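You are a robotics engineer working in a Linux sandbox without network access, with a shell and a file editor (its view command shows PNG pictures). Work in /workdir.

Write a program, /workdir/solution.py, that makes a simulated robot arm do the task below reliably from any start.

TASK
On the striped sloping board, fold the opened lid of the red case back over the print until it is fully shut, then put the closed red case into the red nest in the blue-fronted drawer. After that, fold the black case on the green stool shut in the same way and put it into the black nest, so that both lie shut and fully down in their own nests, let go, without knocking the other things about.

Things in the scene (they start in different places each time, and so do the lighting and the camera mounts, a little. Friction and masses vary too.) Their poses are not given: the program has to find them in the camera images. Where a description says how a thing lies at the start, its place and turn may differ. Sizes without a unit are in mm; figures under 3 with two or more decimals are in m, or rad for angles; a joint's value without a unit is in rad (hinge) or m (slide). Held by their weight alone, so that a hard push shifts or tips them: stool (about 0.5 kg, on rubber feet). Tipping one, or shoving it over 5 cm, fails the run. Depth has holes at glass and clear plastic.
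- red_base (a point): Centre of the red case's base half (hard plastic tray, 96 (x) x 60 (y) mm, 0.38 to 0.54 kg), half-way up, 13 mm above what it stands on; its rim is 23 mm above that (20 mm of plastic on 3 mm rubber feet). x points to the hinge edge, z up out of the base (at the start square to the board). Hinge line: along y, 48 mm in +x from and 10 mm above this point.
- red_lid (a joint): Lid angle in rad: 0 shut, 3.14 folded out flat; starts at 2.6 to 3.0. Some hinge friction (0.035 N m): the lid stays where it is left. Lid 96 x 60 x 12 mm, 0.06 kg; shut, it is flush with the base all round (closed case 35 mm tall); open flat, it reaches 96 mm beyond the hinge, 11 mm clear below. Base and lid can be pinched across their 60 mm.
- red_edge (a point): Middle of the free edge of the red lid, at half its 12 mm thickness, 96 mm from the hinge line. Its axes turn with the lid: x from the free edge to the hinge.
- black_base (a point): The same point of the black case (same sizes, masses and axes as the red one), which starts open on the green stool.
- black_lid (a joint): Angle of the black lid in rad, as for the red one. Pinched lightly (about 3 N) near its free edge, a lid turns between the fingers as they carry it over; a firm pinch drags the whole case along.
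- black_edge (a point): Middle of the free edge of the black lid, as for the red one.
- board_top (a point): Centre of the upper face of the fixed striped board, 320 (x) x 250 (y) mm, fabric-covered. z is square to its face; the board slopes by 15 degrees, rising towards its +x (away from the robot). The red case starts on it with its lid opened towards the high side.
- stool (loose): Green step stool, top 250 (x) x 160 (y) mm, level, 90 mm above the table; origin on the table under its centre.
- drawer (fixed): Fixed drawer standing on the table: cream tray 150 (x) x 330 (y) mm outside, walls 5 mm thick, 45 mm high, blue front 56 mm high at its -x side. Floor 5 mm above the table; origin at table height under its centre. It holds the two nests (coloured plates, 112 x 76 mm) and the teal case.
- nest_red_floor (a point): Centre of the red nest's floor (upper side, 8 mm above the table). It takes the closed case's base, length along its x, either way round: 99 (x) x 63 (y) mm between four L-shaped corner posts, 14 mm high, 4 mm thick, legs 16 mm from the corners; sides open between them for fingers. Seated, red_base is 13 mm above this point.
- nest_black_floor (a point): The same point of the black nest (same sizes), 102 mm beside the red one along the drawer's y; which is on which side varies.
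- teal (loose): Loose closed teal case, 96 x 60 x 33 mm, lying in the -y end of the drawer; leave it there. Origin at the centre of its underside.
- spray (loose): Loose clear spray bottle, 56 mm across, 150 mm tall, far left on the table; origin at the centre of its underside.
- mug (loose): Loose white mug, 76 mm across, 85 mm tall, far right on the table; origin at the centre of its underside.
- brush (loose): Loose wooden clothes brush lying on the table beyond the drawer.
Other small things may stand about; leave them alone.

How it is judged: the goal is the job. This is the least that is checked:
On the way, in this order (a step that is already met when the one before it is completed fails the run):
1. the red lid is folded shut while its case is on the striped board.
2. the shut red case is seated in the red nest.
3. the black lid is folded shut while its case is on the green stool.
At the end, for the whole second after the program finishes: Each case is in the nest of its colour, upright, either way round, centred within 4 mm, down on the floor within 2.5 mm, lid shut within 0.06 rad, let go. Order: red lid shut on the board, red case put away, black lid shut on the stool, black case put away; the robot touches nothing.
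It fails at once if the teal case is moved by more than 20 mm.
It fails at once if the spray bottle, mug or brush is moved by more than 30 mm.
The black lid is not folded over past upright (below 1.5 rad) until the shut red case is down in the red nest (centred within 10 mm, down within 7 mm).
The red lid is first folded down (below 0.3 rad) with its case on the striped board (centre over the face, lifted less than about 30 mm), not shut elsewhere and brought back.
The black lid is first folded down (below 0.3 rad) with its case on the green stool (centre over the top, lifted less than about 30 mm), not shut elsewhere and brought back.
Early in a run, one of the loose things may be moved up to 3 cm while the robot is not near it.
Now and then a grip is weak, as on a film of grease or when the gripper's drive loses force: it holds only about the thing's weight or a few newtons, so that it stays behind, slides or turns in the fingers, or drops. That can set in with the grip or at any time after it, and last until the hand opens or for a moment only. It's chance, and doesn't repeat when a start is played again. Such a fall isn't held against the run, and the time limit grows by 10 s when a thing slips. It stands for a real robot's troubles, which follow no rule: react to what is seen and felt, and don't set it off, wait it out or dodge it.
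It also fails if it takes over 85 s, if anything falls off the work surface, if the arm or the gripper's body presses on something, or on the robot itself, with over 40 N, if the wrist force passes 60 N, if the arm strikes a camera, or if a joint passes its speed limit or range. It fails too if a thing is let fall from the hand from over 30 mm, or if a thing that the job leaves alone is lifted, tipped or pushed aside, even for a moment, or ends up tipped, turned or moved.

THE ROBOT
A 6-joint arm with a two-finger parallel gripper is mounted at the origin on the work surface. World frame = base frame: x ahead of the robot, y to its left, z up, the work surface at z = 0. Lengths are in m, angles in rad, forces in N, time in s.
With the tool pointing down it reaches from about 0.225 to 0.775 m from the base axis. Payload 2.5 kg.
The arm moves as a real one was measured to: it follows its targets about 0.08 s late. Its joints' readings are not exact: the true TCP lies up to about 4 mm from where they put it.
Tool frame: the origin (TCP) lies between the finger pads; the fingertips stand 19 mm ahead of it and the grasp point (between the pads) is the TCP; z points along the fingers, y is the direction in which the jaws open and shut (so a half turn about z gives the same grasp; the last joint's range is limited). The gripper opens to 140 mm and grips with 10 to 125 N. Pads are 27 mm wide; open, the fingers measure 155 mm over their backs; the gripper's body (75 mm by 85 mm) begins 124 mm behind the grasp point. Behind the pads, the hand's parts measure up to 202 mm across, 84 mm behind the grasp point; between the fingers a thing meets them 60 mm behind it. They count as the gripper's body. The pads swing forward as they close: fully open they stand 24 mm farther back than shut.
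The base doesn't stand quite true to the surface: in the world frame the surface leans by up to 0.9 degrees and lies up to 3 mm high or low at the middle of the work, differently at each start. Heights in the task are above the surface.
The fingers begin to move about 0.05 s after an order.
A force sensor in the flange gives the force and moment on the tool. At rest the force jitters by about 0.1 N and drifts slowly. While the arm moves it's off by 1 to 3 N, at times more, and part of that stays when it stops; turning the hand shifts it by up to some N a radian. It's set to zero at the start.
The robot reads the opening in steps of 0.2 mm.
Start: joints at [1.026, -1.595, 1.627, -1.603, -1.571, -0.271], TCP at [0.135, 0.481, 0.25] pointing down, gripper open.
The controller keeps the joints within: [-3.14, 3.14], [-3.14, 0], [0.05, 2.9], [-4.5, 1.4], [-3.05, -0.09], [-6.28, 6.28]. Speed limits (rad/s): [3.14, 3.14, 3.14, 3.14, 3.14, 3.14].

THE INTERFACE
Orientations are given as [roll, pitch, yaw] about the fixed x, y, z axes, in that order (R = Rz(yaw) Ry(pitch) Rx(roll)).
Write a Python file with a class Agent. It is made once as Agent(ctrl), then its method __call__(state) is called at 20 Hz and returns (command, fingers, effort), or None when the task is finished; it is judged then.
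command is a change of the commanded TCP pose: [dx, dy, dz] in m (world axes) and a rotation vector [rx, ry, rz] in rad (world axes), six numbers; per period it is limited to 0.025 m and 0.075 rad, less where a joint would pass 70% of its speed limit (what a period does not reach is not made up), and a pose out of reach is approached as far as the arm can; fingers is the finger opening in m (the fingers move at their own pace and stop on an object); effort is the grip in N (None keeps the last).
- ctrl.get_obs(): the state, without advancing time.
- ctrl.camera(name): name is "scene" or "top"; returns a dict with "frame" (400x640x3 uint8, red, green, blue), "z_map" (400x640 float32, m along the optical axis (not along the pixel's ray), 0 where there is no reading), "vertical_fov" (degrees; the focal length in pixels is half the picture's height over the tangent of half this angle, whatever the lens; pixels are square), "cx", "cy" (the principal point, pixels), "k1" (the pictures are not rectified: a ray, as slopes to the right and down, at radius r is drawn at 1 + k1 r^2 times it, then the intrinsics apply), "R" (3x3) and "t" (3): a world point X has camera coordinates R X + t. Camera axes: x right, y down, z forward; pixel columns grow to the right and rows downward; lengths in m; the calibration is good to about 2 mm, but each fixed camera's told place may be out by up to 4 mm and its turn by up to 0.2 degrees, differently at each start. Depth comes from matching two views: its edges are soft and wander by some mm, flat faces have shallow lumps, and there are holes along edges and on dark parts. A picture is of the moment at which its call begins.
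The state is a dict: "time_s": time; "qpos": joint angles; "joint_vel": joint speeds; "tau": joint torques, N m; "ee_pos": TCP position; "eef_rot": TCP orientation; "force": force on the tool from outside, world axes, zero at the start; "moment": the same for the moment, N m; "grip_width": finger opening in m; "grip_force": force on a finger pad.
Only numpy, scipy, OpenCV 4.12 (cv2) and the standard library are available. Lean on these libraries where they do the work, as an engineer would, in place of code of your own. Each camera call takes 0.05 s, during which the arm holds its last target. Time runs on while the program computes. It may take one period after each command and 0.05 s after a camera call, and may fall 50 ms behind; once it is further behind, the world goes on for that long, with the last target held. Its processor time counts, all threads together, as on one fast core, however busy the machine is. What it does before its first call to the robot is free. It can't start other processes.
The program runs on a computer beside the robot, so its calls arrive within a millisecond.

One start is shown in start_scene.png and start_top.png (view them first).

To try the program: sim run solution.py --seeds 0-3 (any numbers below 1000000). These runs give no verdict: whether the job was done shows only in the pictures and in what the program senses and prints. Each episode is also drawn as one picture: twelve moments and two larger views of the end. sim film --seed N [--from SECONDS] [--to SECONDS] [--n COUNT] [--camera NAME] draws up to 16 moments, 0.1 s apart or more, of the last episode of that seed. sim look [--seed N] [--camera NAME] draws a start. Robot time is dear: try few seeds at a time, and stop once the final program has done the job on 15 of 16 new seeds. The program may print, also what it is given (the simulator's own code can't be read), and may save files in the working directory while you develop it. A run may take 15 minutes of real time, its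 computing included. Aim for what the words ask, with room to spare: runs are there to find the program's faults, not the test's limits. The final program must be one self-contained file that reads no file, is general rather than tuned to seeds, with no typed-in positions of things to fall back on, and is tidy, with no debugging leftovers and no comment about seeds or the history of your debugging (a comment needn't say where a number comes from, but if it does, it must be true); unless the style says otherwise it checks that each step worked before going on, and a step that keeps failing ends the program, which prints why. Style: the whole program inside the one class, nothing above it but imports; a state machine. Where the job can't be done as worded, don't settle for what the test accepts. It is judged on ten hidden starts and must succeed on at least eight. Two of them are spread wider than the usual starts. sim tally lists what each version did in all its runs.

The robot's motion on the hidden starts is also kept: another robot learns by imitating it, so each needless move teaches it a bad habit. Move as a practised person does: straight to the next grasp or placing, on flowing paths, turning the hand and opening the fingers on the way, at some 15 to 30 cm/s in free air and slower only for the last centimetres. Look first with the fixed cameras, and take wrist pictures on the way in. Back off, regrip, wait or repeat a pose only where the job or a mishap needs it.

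View /workdir/start_scene.png

View /workdir/start_top.png

```bash
cd /workdir; ls -la; sim --help; sim run --help; sim look --help; sim film --help; nproc; python3 -V
```

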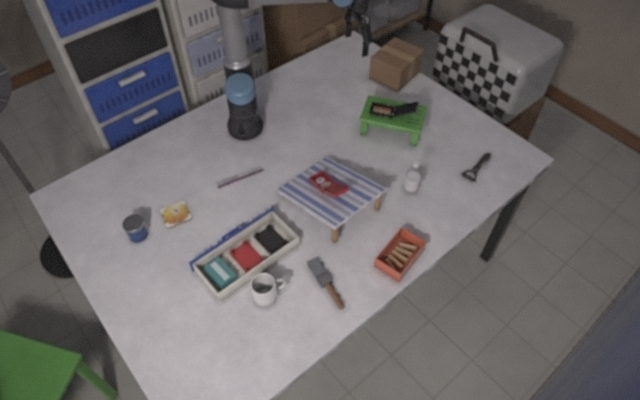

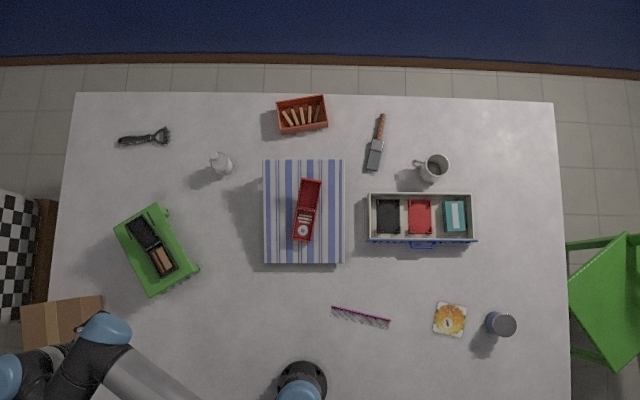

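```text
total 648
drwxr-xr-x  3 agent agent   4096 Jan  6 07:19 .
drwxr-xr-x 23 root  root    4096 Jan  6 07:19 ..
drwxr-xr-x  2 agent agent   4096 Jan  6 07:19 pics
-rw-r--r--  1 agent agent 321622 Jan  1  1970 start_scene.png
-rw-r--r--  1 agent agent 325819 Jan  1  1970 start_top.png
usage: sim [-h] {run,look,film,tally} ...

positional arguments:
  {run,look,film,tally}

options:
  -h, --help            show this help message and exit
usage: sim run [-h] [--seeds SEEDS] [--film] program

positional arguments:
  program

options:
  -h, --help     show this help message and exit
  --seeds SEEDS
  --film
usage: sim look [-h] [--seed SEED] [--camera CAMERA]

options:
  -h, --help       show this help message and exit
  --seed SEED
  --camera CAMERA
usage: sim film [-h] [--seed SEED] [--from START] [--to STOP] [--n N]
                [--camera CAMERA]

options:
  -h, --help       show this help message and exit
  --seed SEED
  --from START
  --to STOP
  --n N
  --camera CAMERA
4
Python 3.13.15
```

```bash
cd /workdir; mkdir -p dev data; cat > dev/cap.py <<'E'
import numpy as np, pickle, time, os
class Agent:
    def __init__(s, ctrl):
        s.c=ctrl
    def __call__(s, st):
        d={'st':st,'cams':[{n:s.c.camera(n) for n in('top','scene')} for _ in range(4)]}
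        k=0
        while os.path.exists(f'/workdir/data/cap{k}.pkl'): k+=1
        pickle.dump(d,open(f'/workdir/data/cap{k}.pkl','wb'))
        print(k,st, {n:{a:b for a,b in v.items() if a not in('frame','z_map')} for n,v in d['cams'][0].items()})
        return None
E
time sim run dev/cap.py --seeds 0-0; ls data pics; sim tally
```

```text
seed 0: ran (1.7 s)
  peaks (forces smoothed over 0.04 s; joint_speed as a share of its limit): {'wrist_N': 0.02, 'joint_speed': 0.0}
  printed:
    0 {'time_s': 0.0, 'qpos': array([ 1.0257  , -1.5945  ,  1.6272  , -1.6035  , -1.5708  , -0.271308]), 'joint_vel': array([ 0.00118234, -0.00058931, -0.00138806, -0.0018472 , -0.00112336,
           -0.00023519]), 'tau': array([ 4.73190176e-02, -2.28724239e+01, -2.36871100e+01, -2.68679364e+00,
           -6.47193579e-03,  2.12450251e-02]), 'ee_pos': array([0.13519193, 0.48138503, 0.25019886]), 'eef_rot': array([ 3.14158813e+00, -2.55445470e-06,  1.29700800e+00]), 'force': array([0., 0., 0.]), 'moment': array([-4.76335004e-05, -6.70218568e-04,  4.05422182e-04]), 'grip_force': 0.0, 'grip_width': 0.14007} {'top': {'vertical_fov': 53.7423856516252, 'cx': 318.5815266758701, 'cy': 205.77528407903495, 'k1': -0.0823920985373307, 'R': array([[-0.00587144, -0.99996205, -0.0064359 ],
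           [-0.98212239,  0.00697742, -0.18811413],
           [ 0.18815189,  0.00521634, -0.98212609]]), 't': array([-0.04887855,  0.57336186,  1.15262754])}, 'scene': {'vertical_fov': 44.67680278420366, 'cx': 321.8180585195208, 'cy': 198.8368920566467, 'k1': -0.08647320811965148, 'R': array([[ 0.65779271,  0.7531601 ,  0.00765529],
           [ 0.58434393, -0.50388695, -0.63611329],
           [-0.47523775,  0.42290401, -0.7715577 ]]), 't': array([-0.33436234, -0.26664666,  2.0541268 ])}}
1 run
data:
cap0.pkl

pics:
version 1, dev/cap.py: 1 runs, on seeds 0; peak wrist force 0 N, highest fall 0 mm, largest shift of a thing to be left alone 0 mm
The program as it stands hasn't run.

real	0m5.885s
user	0m0.027s
sys	0m0.013s
```

```bash
cd /workdir; sim run dev/cap.py --seeds 1-11 | grep -c ran; ls data pics; cat > dev/v.py <<'E'
import pickle,cv2,numpy as np
ims=[];
for k in range(12):
    d=pickle.load(open(f'data/cap{k}.pkl','rb'))
    ims.append(d['cams'][0]['top']['frame'][:,:,::-1])
    for n in('top','scene'):
        c=d['cams'][0][n]; print(k,n,(-c['R'].T@c['t']).round(3),round(c['vertical_fov'],1),round(c['k1'],3))
cv2.imwrite('pics/all_top.png',np.vstack([np.hstack(ims[i:i+3]) for i in range(0,12,3)]))
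ims=[pickle.load(open(f'data/cap{k}.pkl','rb'))['cams'][0]['scene']['frame'][:,:,::-1] for k in range(12)]
cv2.imwrite('pics/all_scene.png',np.vstack([np.hstack(ims[i:i+3]) for i in range(0,12,3)]))
E
python3 dev/v.py; python3 -c "import matplotlib"
```

View /workdir/pics/all_top.png

View /workdir/pics/all_scene.png

```text
11
data:
cap0.pkl
cap1.pkl
cap10.pkl
cap11.pkl
cap2.pkl
cap3.pkl
cap4.pkl
cap5.pkl
cap6.pkl
cap7.pkl
cap8.pkl
cap9.pkl

pics:
0 top [ 0.346 -0.059  1.24 ] 53.7 -0.082
0 scene [ 1.352 -0.751  1.418] 44.7 -0.086
1 top [ 0.342 -0.048  1.269] 53.7 -0.082
1 scene [ 1.38  -0.721  1.406] 44.7 -0.086
2 top [ 0.335 -0.043  1.259] 53.7 -0.082
2 scene [ 1.349 -0.757  1.417] 44.7 -0.086
3 top [ 0.346 -0.038  1.262] 53.7 -0.082
3 scene [ 1.371 -0.76   1.375] 44.7 -0.086
4 top [ 0.337 -0.034  1.262] 53.7 -0.082
4 scene [ 1.368 -0.749  1.403] 44.7 -0.086
5 top [ 0.368 -0.027  1.255] 53.7 -0.082
5 scene [ 1.391 -0.74   1.379] 44.7 -0.086
6 top [ 0.34  -0.042  1.25 ] 53.7 -0.082
6 scene [ 1.357 -0.771  1.398] 44.7 -0.086
7 top [ 0.319 -0.062  1.243] 53.7 -0.082
7 scene [ 1.337 -0.775  1.382] 44.7 -0.086
8 top [ 0.381 -0.056  1.256] 53.7 -0.082
8 scene [ 1.368 -0.751  1.406] 44.7 -0.086
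9 top [ 0.33  -0.04   1.265] 53.7 -0.082
9 scene [ 1.338 -0.717  1.413] 44.7 -0.086
10 top [ 0.351 -0.033  1.265] 53.7 -0.082
10 scene [ 1.374 -0.726  1.39 ] 44.7 -0.086
11 top [ 0.379 -0.054  1.273] 53.7 -0.082
11 scene [ 1.369 -0.744  1.395] 44.7 -0.086
Traceback (most recent call last):
  File "<string>", line 1, in <module>
    import matplotlib
ModuleNotFoundError: No module named 'matplotlib'
```

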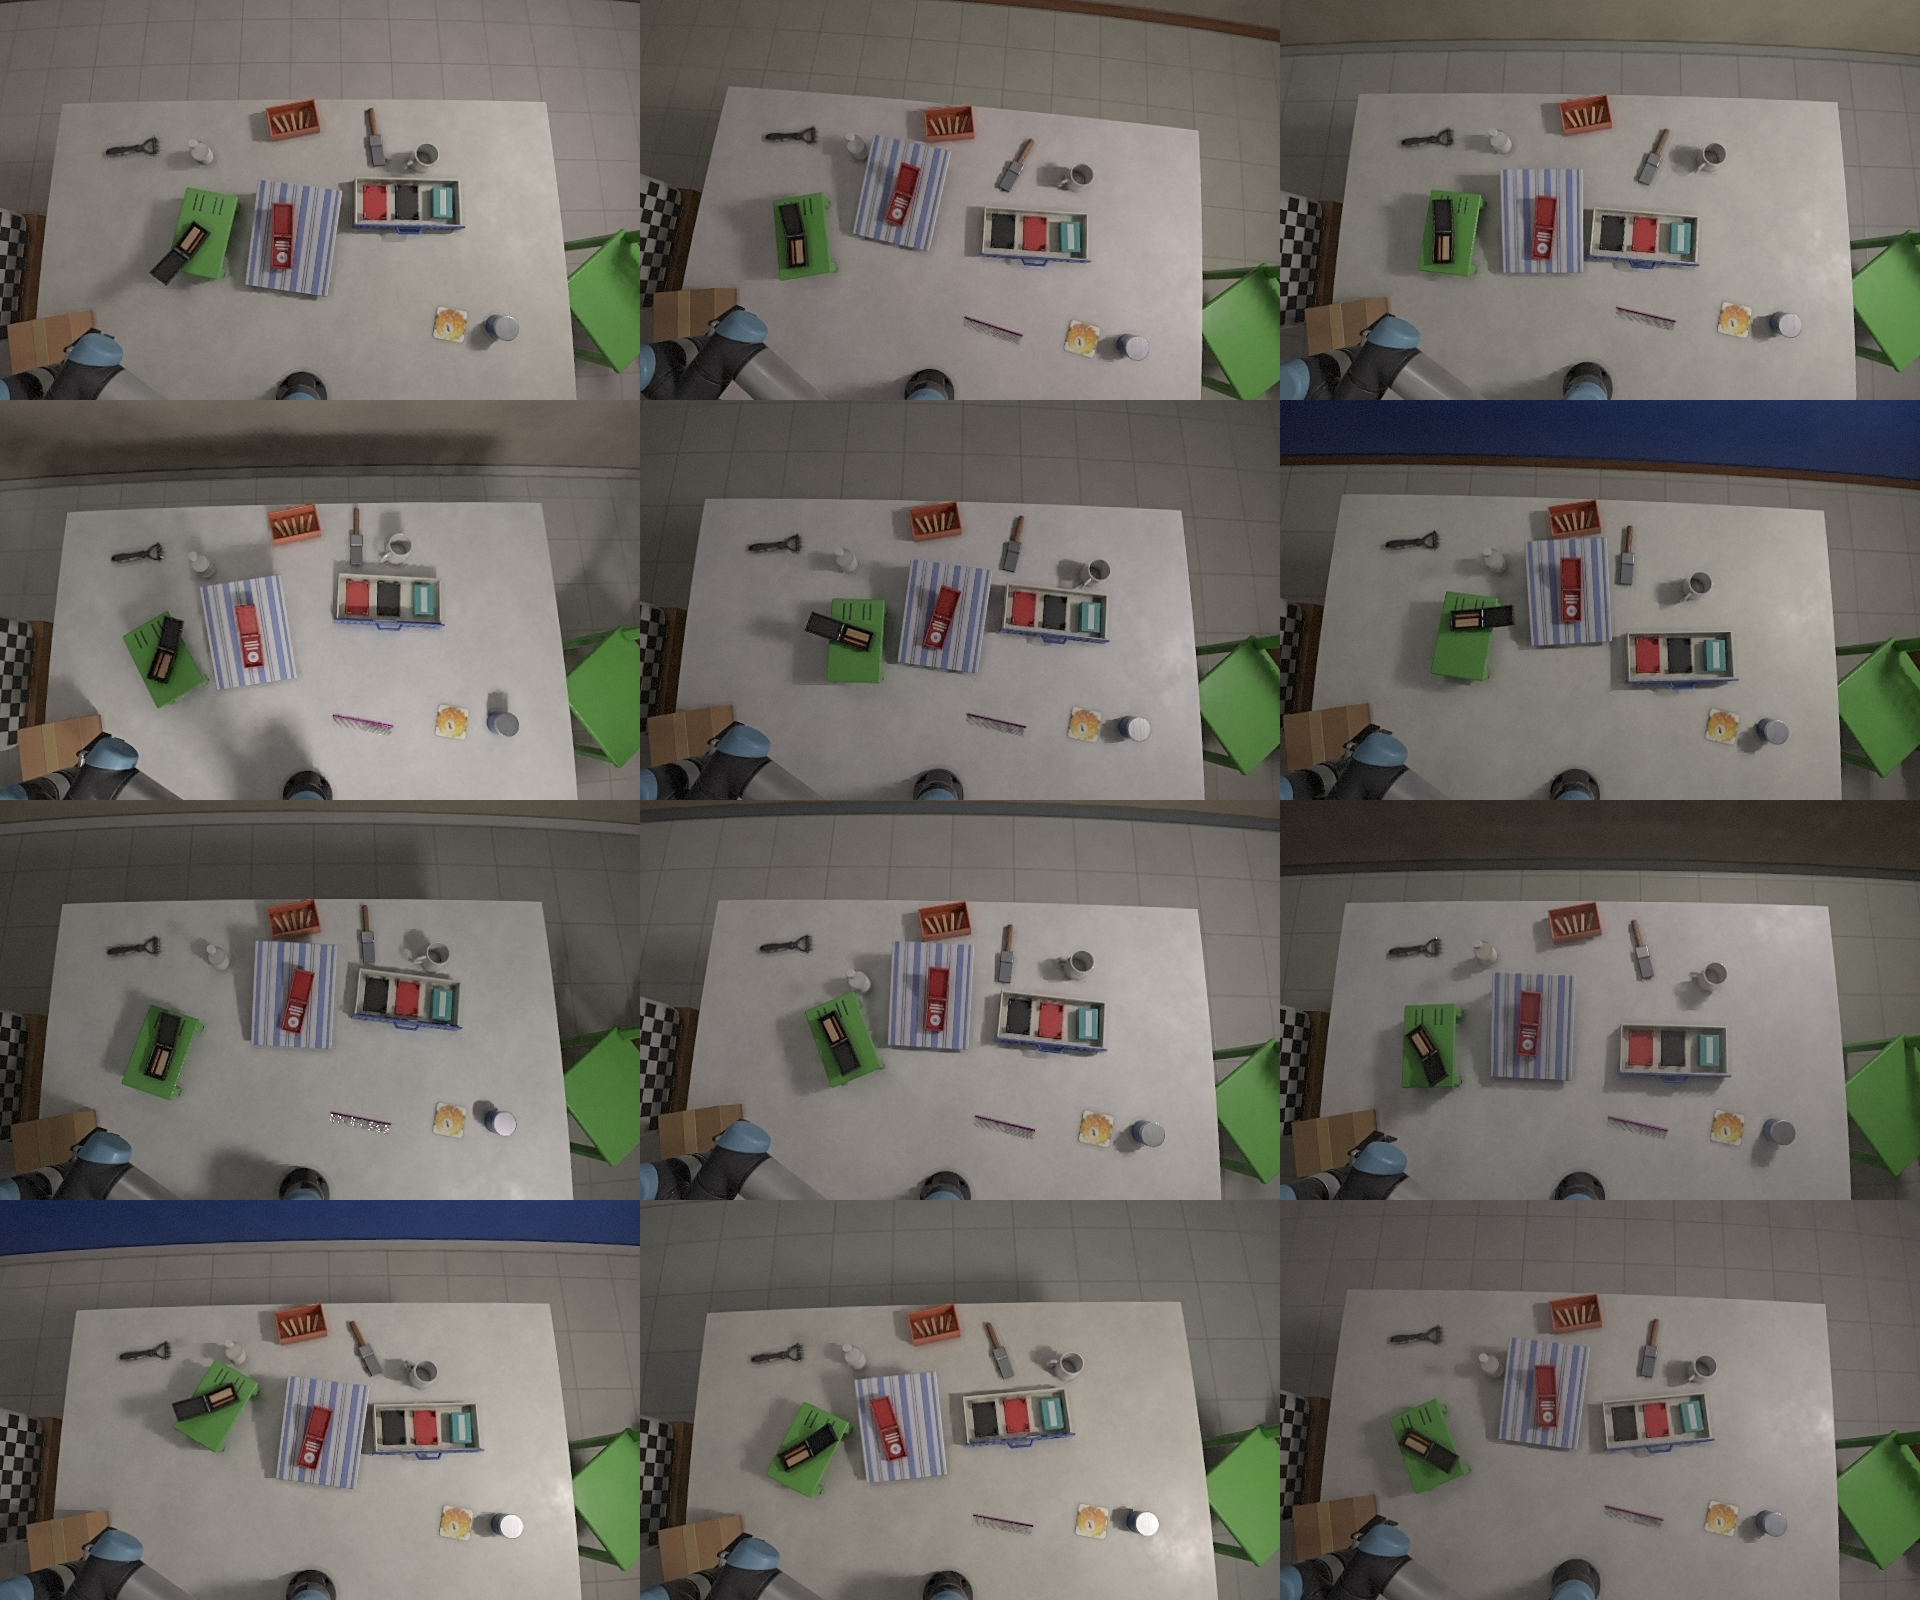

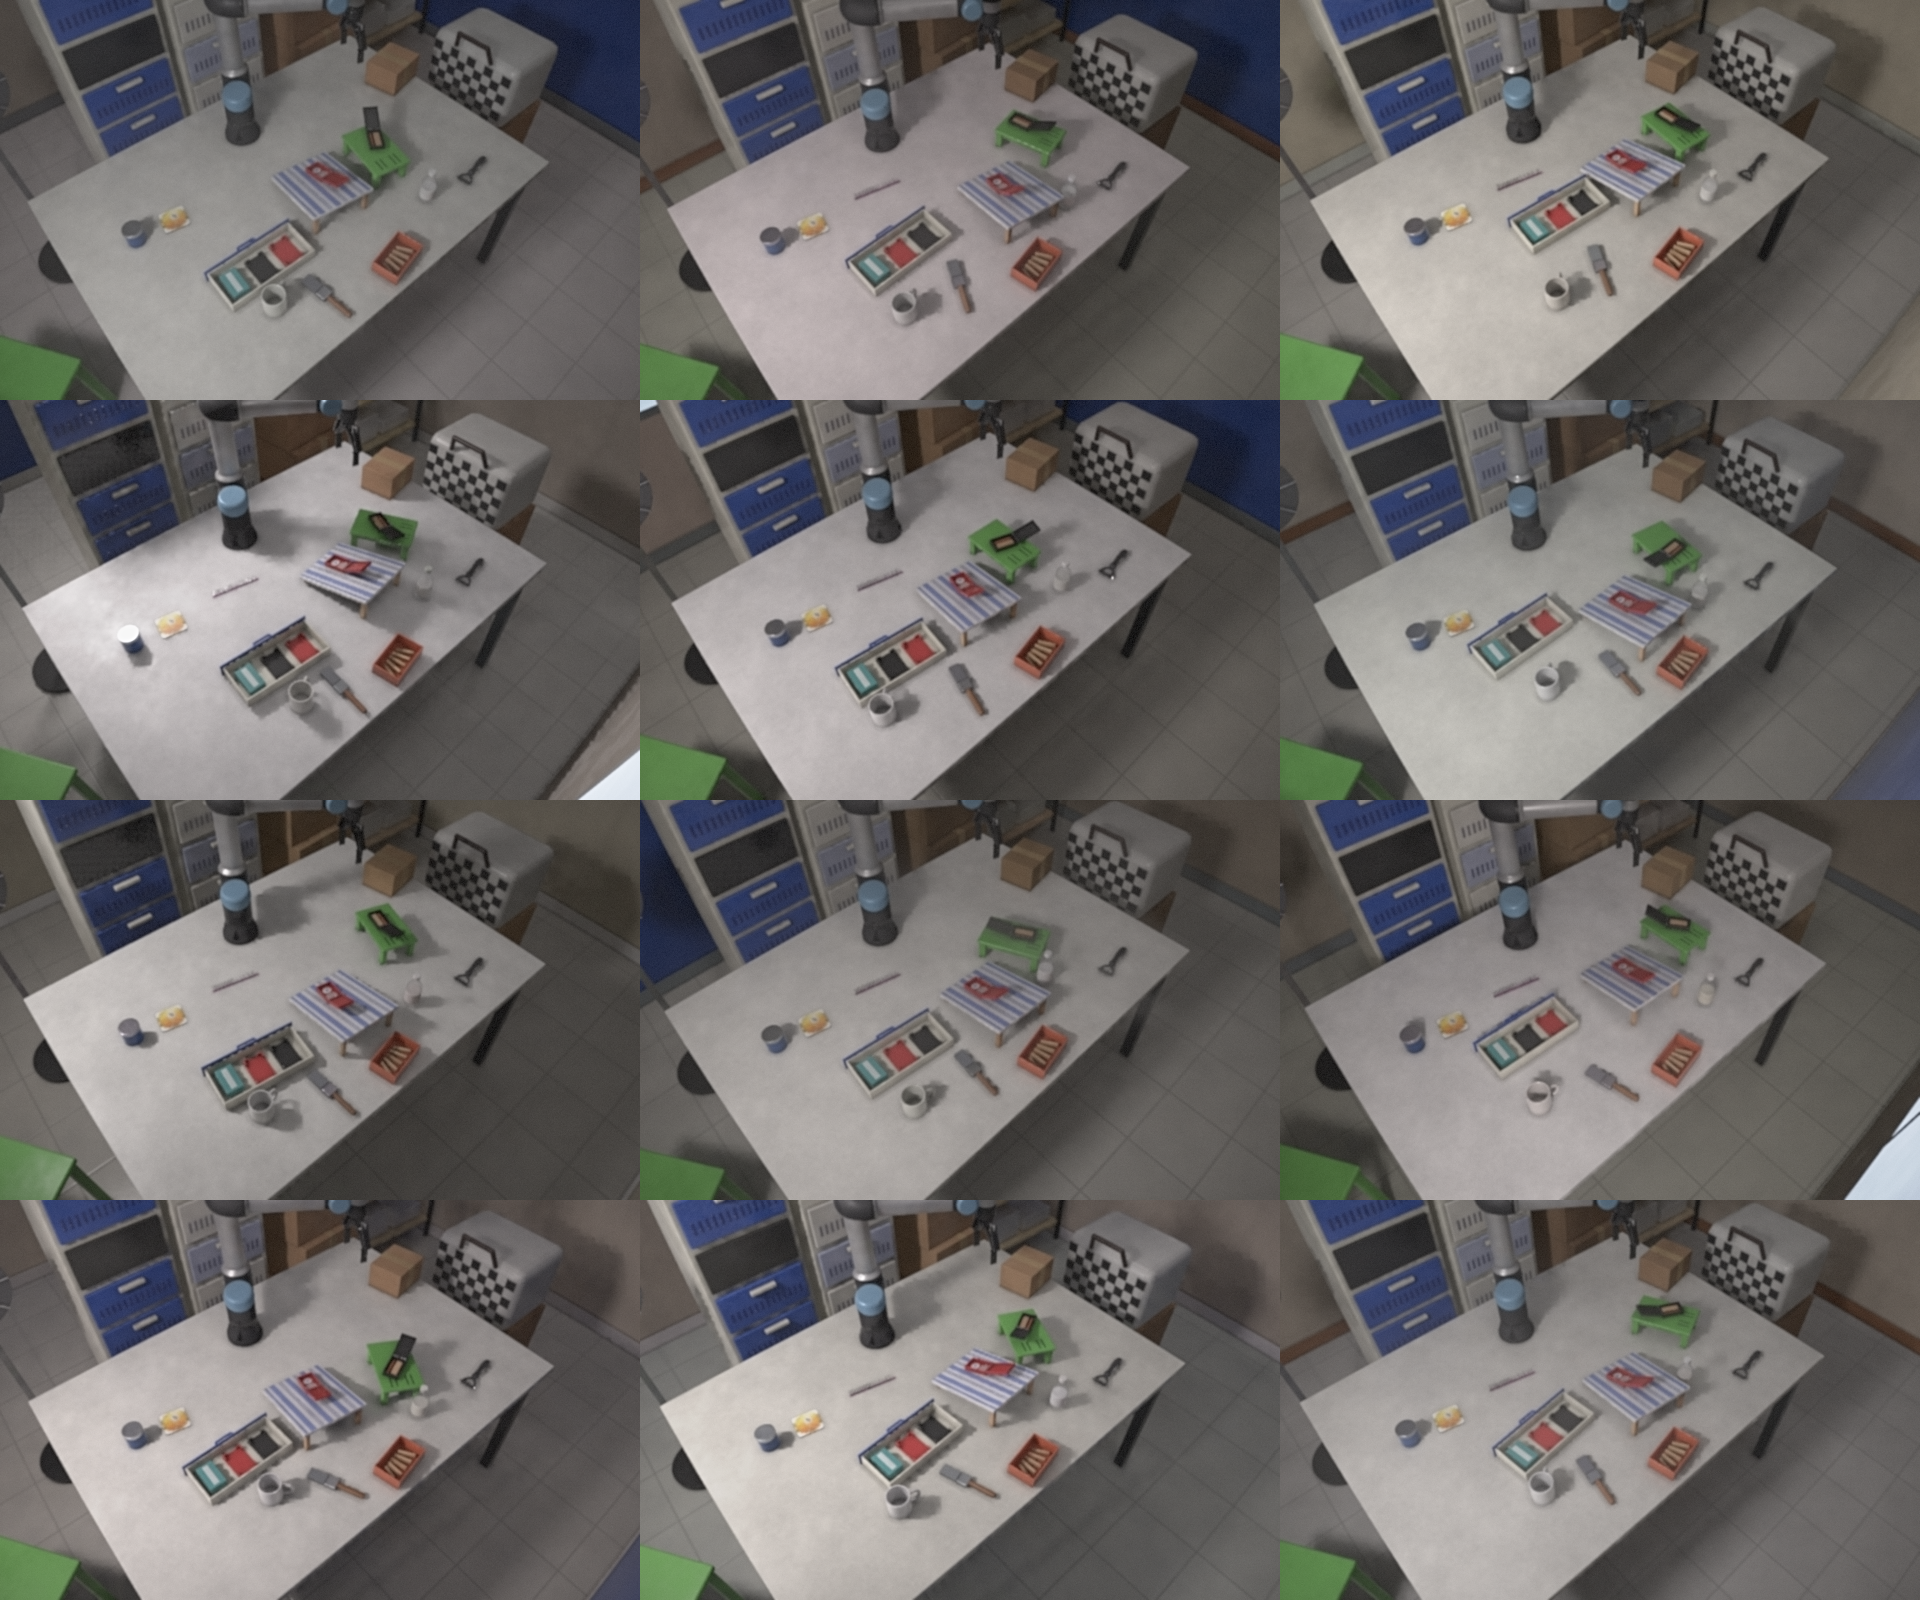

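```bash
cd /workdir; cat > dev/u.py <<'E'
import pickle,cv2,numpy as np
def load(k): return pickle.load(open(f'/workdir/data/cap{k}.pkl','rb'))
def cloud(c):
    f=200/np.tan(np.radians(c['vertical_fov'])/2)
    u,v=np.meshgrid(np.arange(640.),np.arange(400.))
    a=(u-c['cx'])/f;b=(v-c['cy'])/f;x,y=a.copy(),b.copy()
    for _ in range(8):
        s=1+c['k1']*(x*x+y*y);x,y=a/s,b/s
    z=c['z_map']
    P=(np.stack([x*z,y*z,z],-1)-c['t'])@c['R']
    P[z==0]=np.nan
    return P
E
cat > dev/v2.py <<'E'
import sys;sys.path.insert(0,'dev')
from u import *
rows=[]
for k in (0,5):
    d=load(k);c=d['cams'][0]['top'];P=cloud(c)
    im=c['frame'][130:310,120:490,::-1]
    h=P[130:310,120:490,2]
    hm=cv2.applyColorMap((np.nan_to_num(h+.01)/.18*255).clip(0,255).astype('u1'),cv2.COLORMAP_TURBO);hm[np.isnan(h)]=0
    cv2.imwrite(f'pics/z{k}.png',cv2.resize(np.vstack([im,hm]),None,fx=5,fy=5,interpolation=cv2.INTER_NEAREST))
    fr=np.array([x['top']['frame'] for x in d['cams']],float);zz=np.array([x['top']['z_map'] for x in d['cams']])
    print(fr.std(0)[130:310,120:490].mean(),np.median(zz.std(0)[130:310,120:490]))
    for n in('top','scene'):
        P=cloud(d['cams'][0][n]).reshape(-1,3);m=(abs(P[:,2])<.015)&(P[:,0]>.15)&(P[:,0]<.9)&(abs(P[:,1])<.6)
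        A=np.c_[P[m,:2],np.ones(m.sum())];co=np.linalg.lstsq(A,P[m,2],rcond=None)[0];print(n,co,(A@co-P[m,2]).std())
E
python3 dev/v2.py
```

View /workdir/pics/z0.png

View /workdir/pics/z5.png

```text
1.2628401514693035 0.002255923
top [ 0.00300538  0.00790312 -0.00304301] 0.004383564633947868
scene [-0.00174888  0.00662532  0.00847226] 0.004465939693952806
1.3778004529416892 0.0022344291
top [-0.00464108 -0.00143878  0.00476477] 0.0039608009589647535
scene [-4.34127061e-03 -3.91871242e-03 -8.60398739e-05] 0.005784133574673375
```

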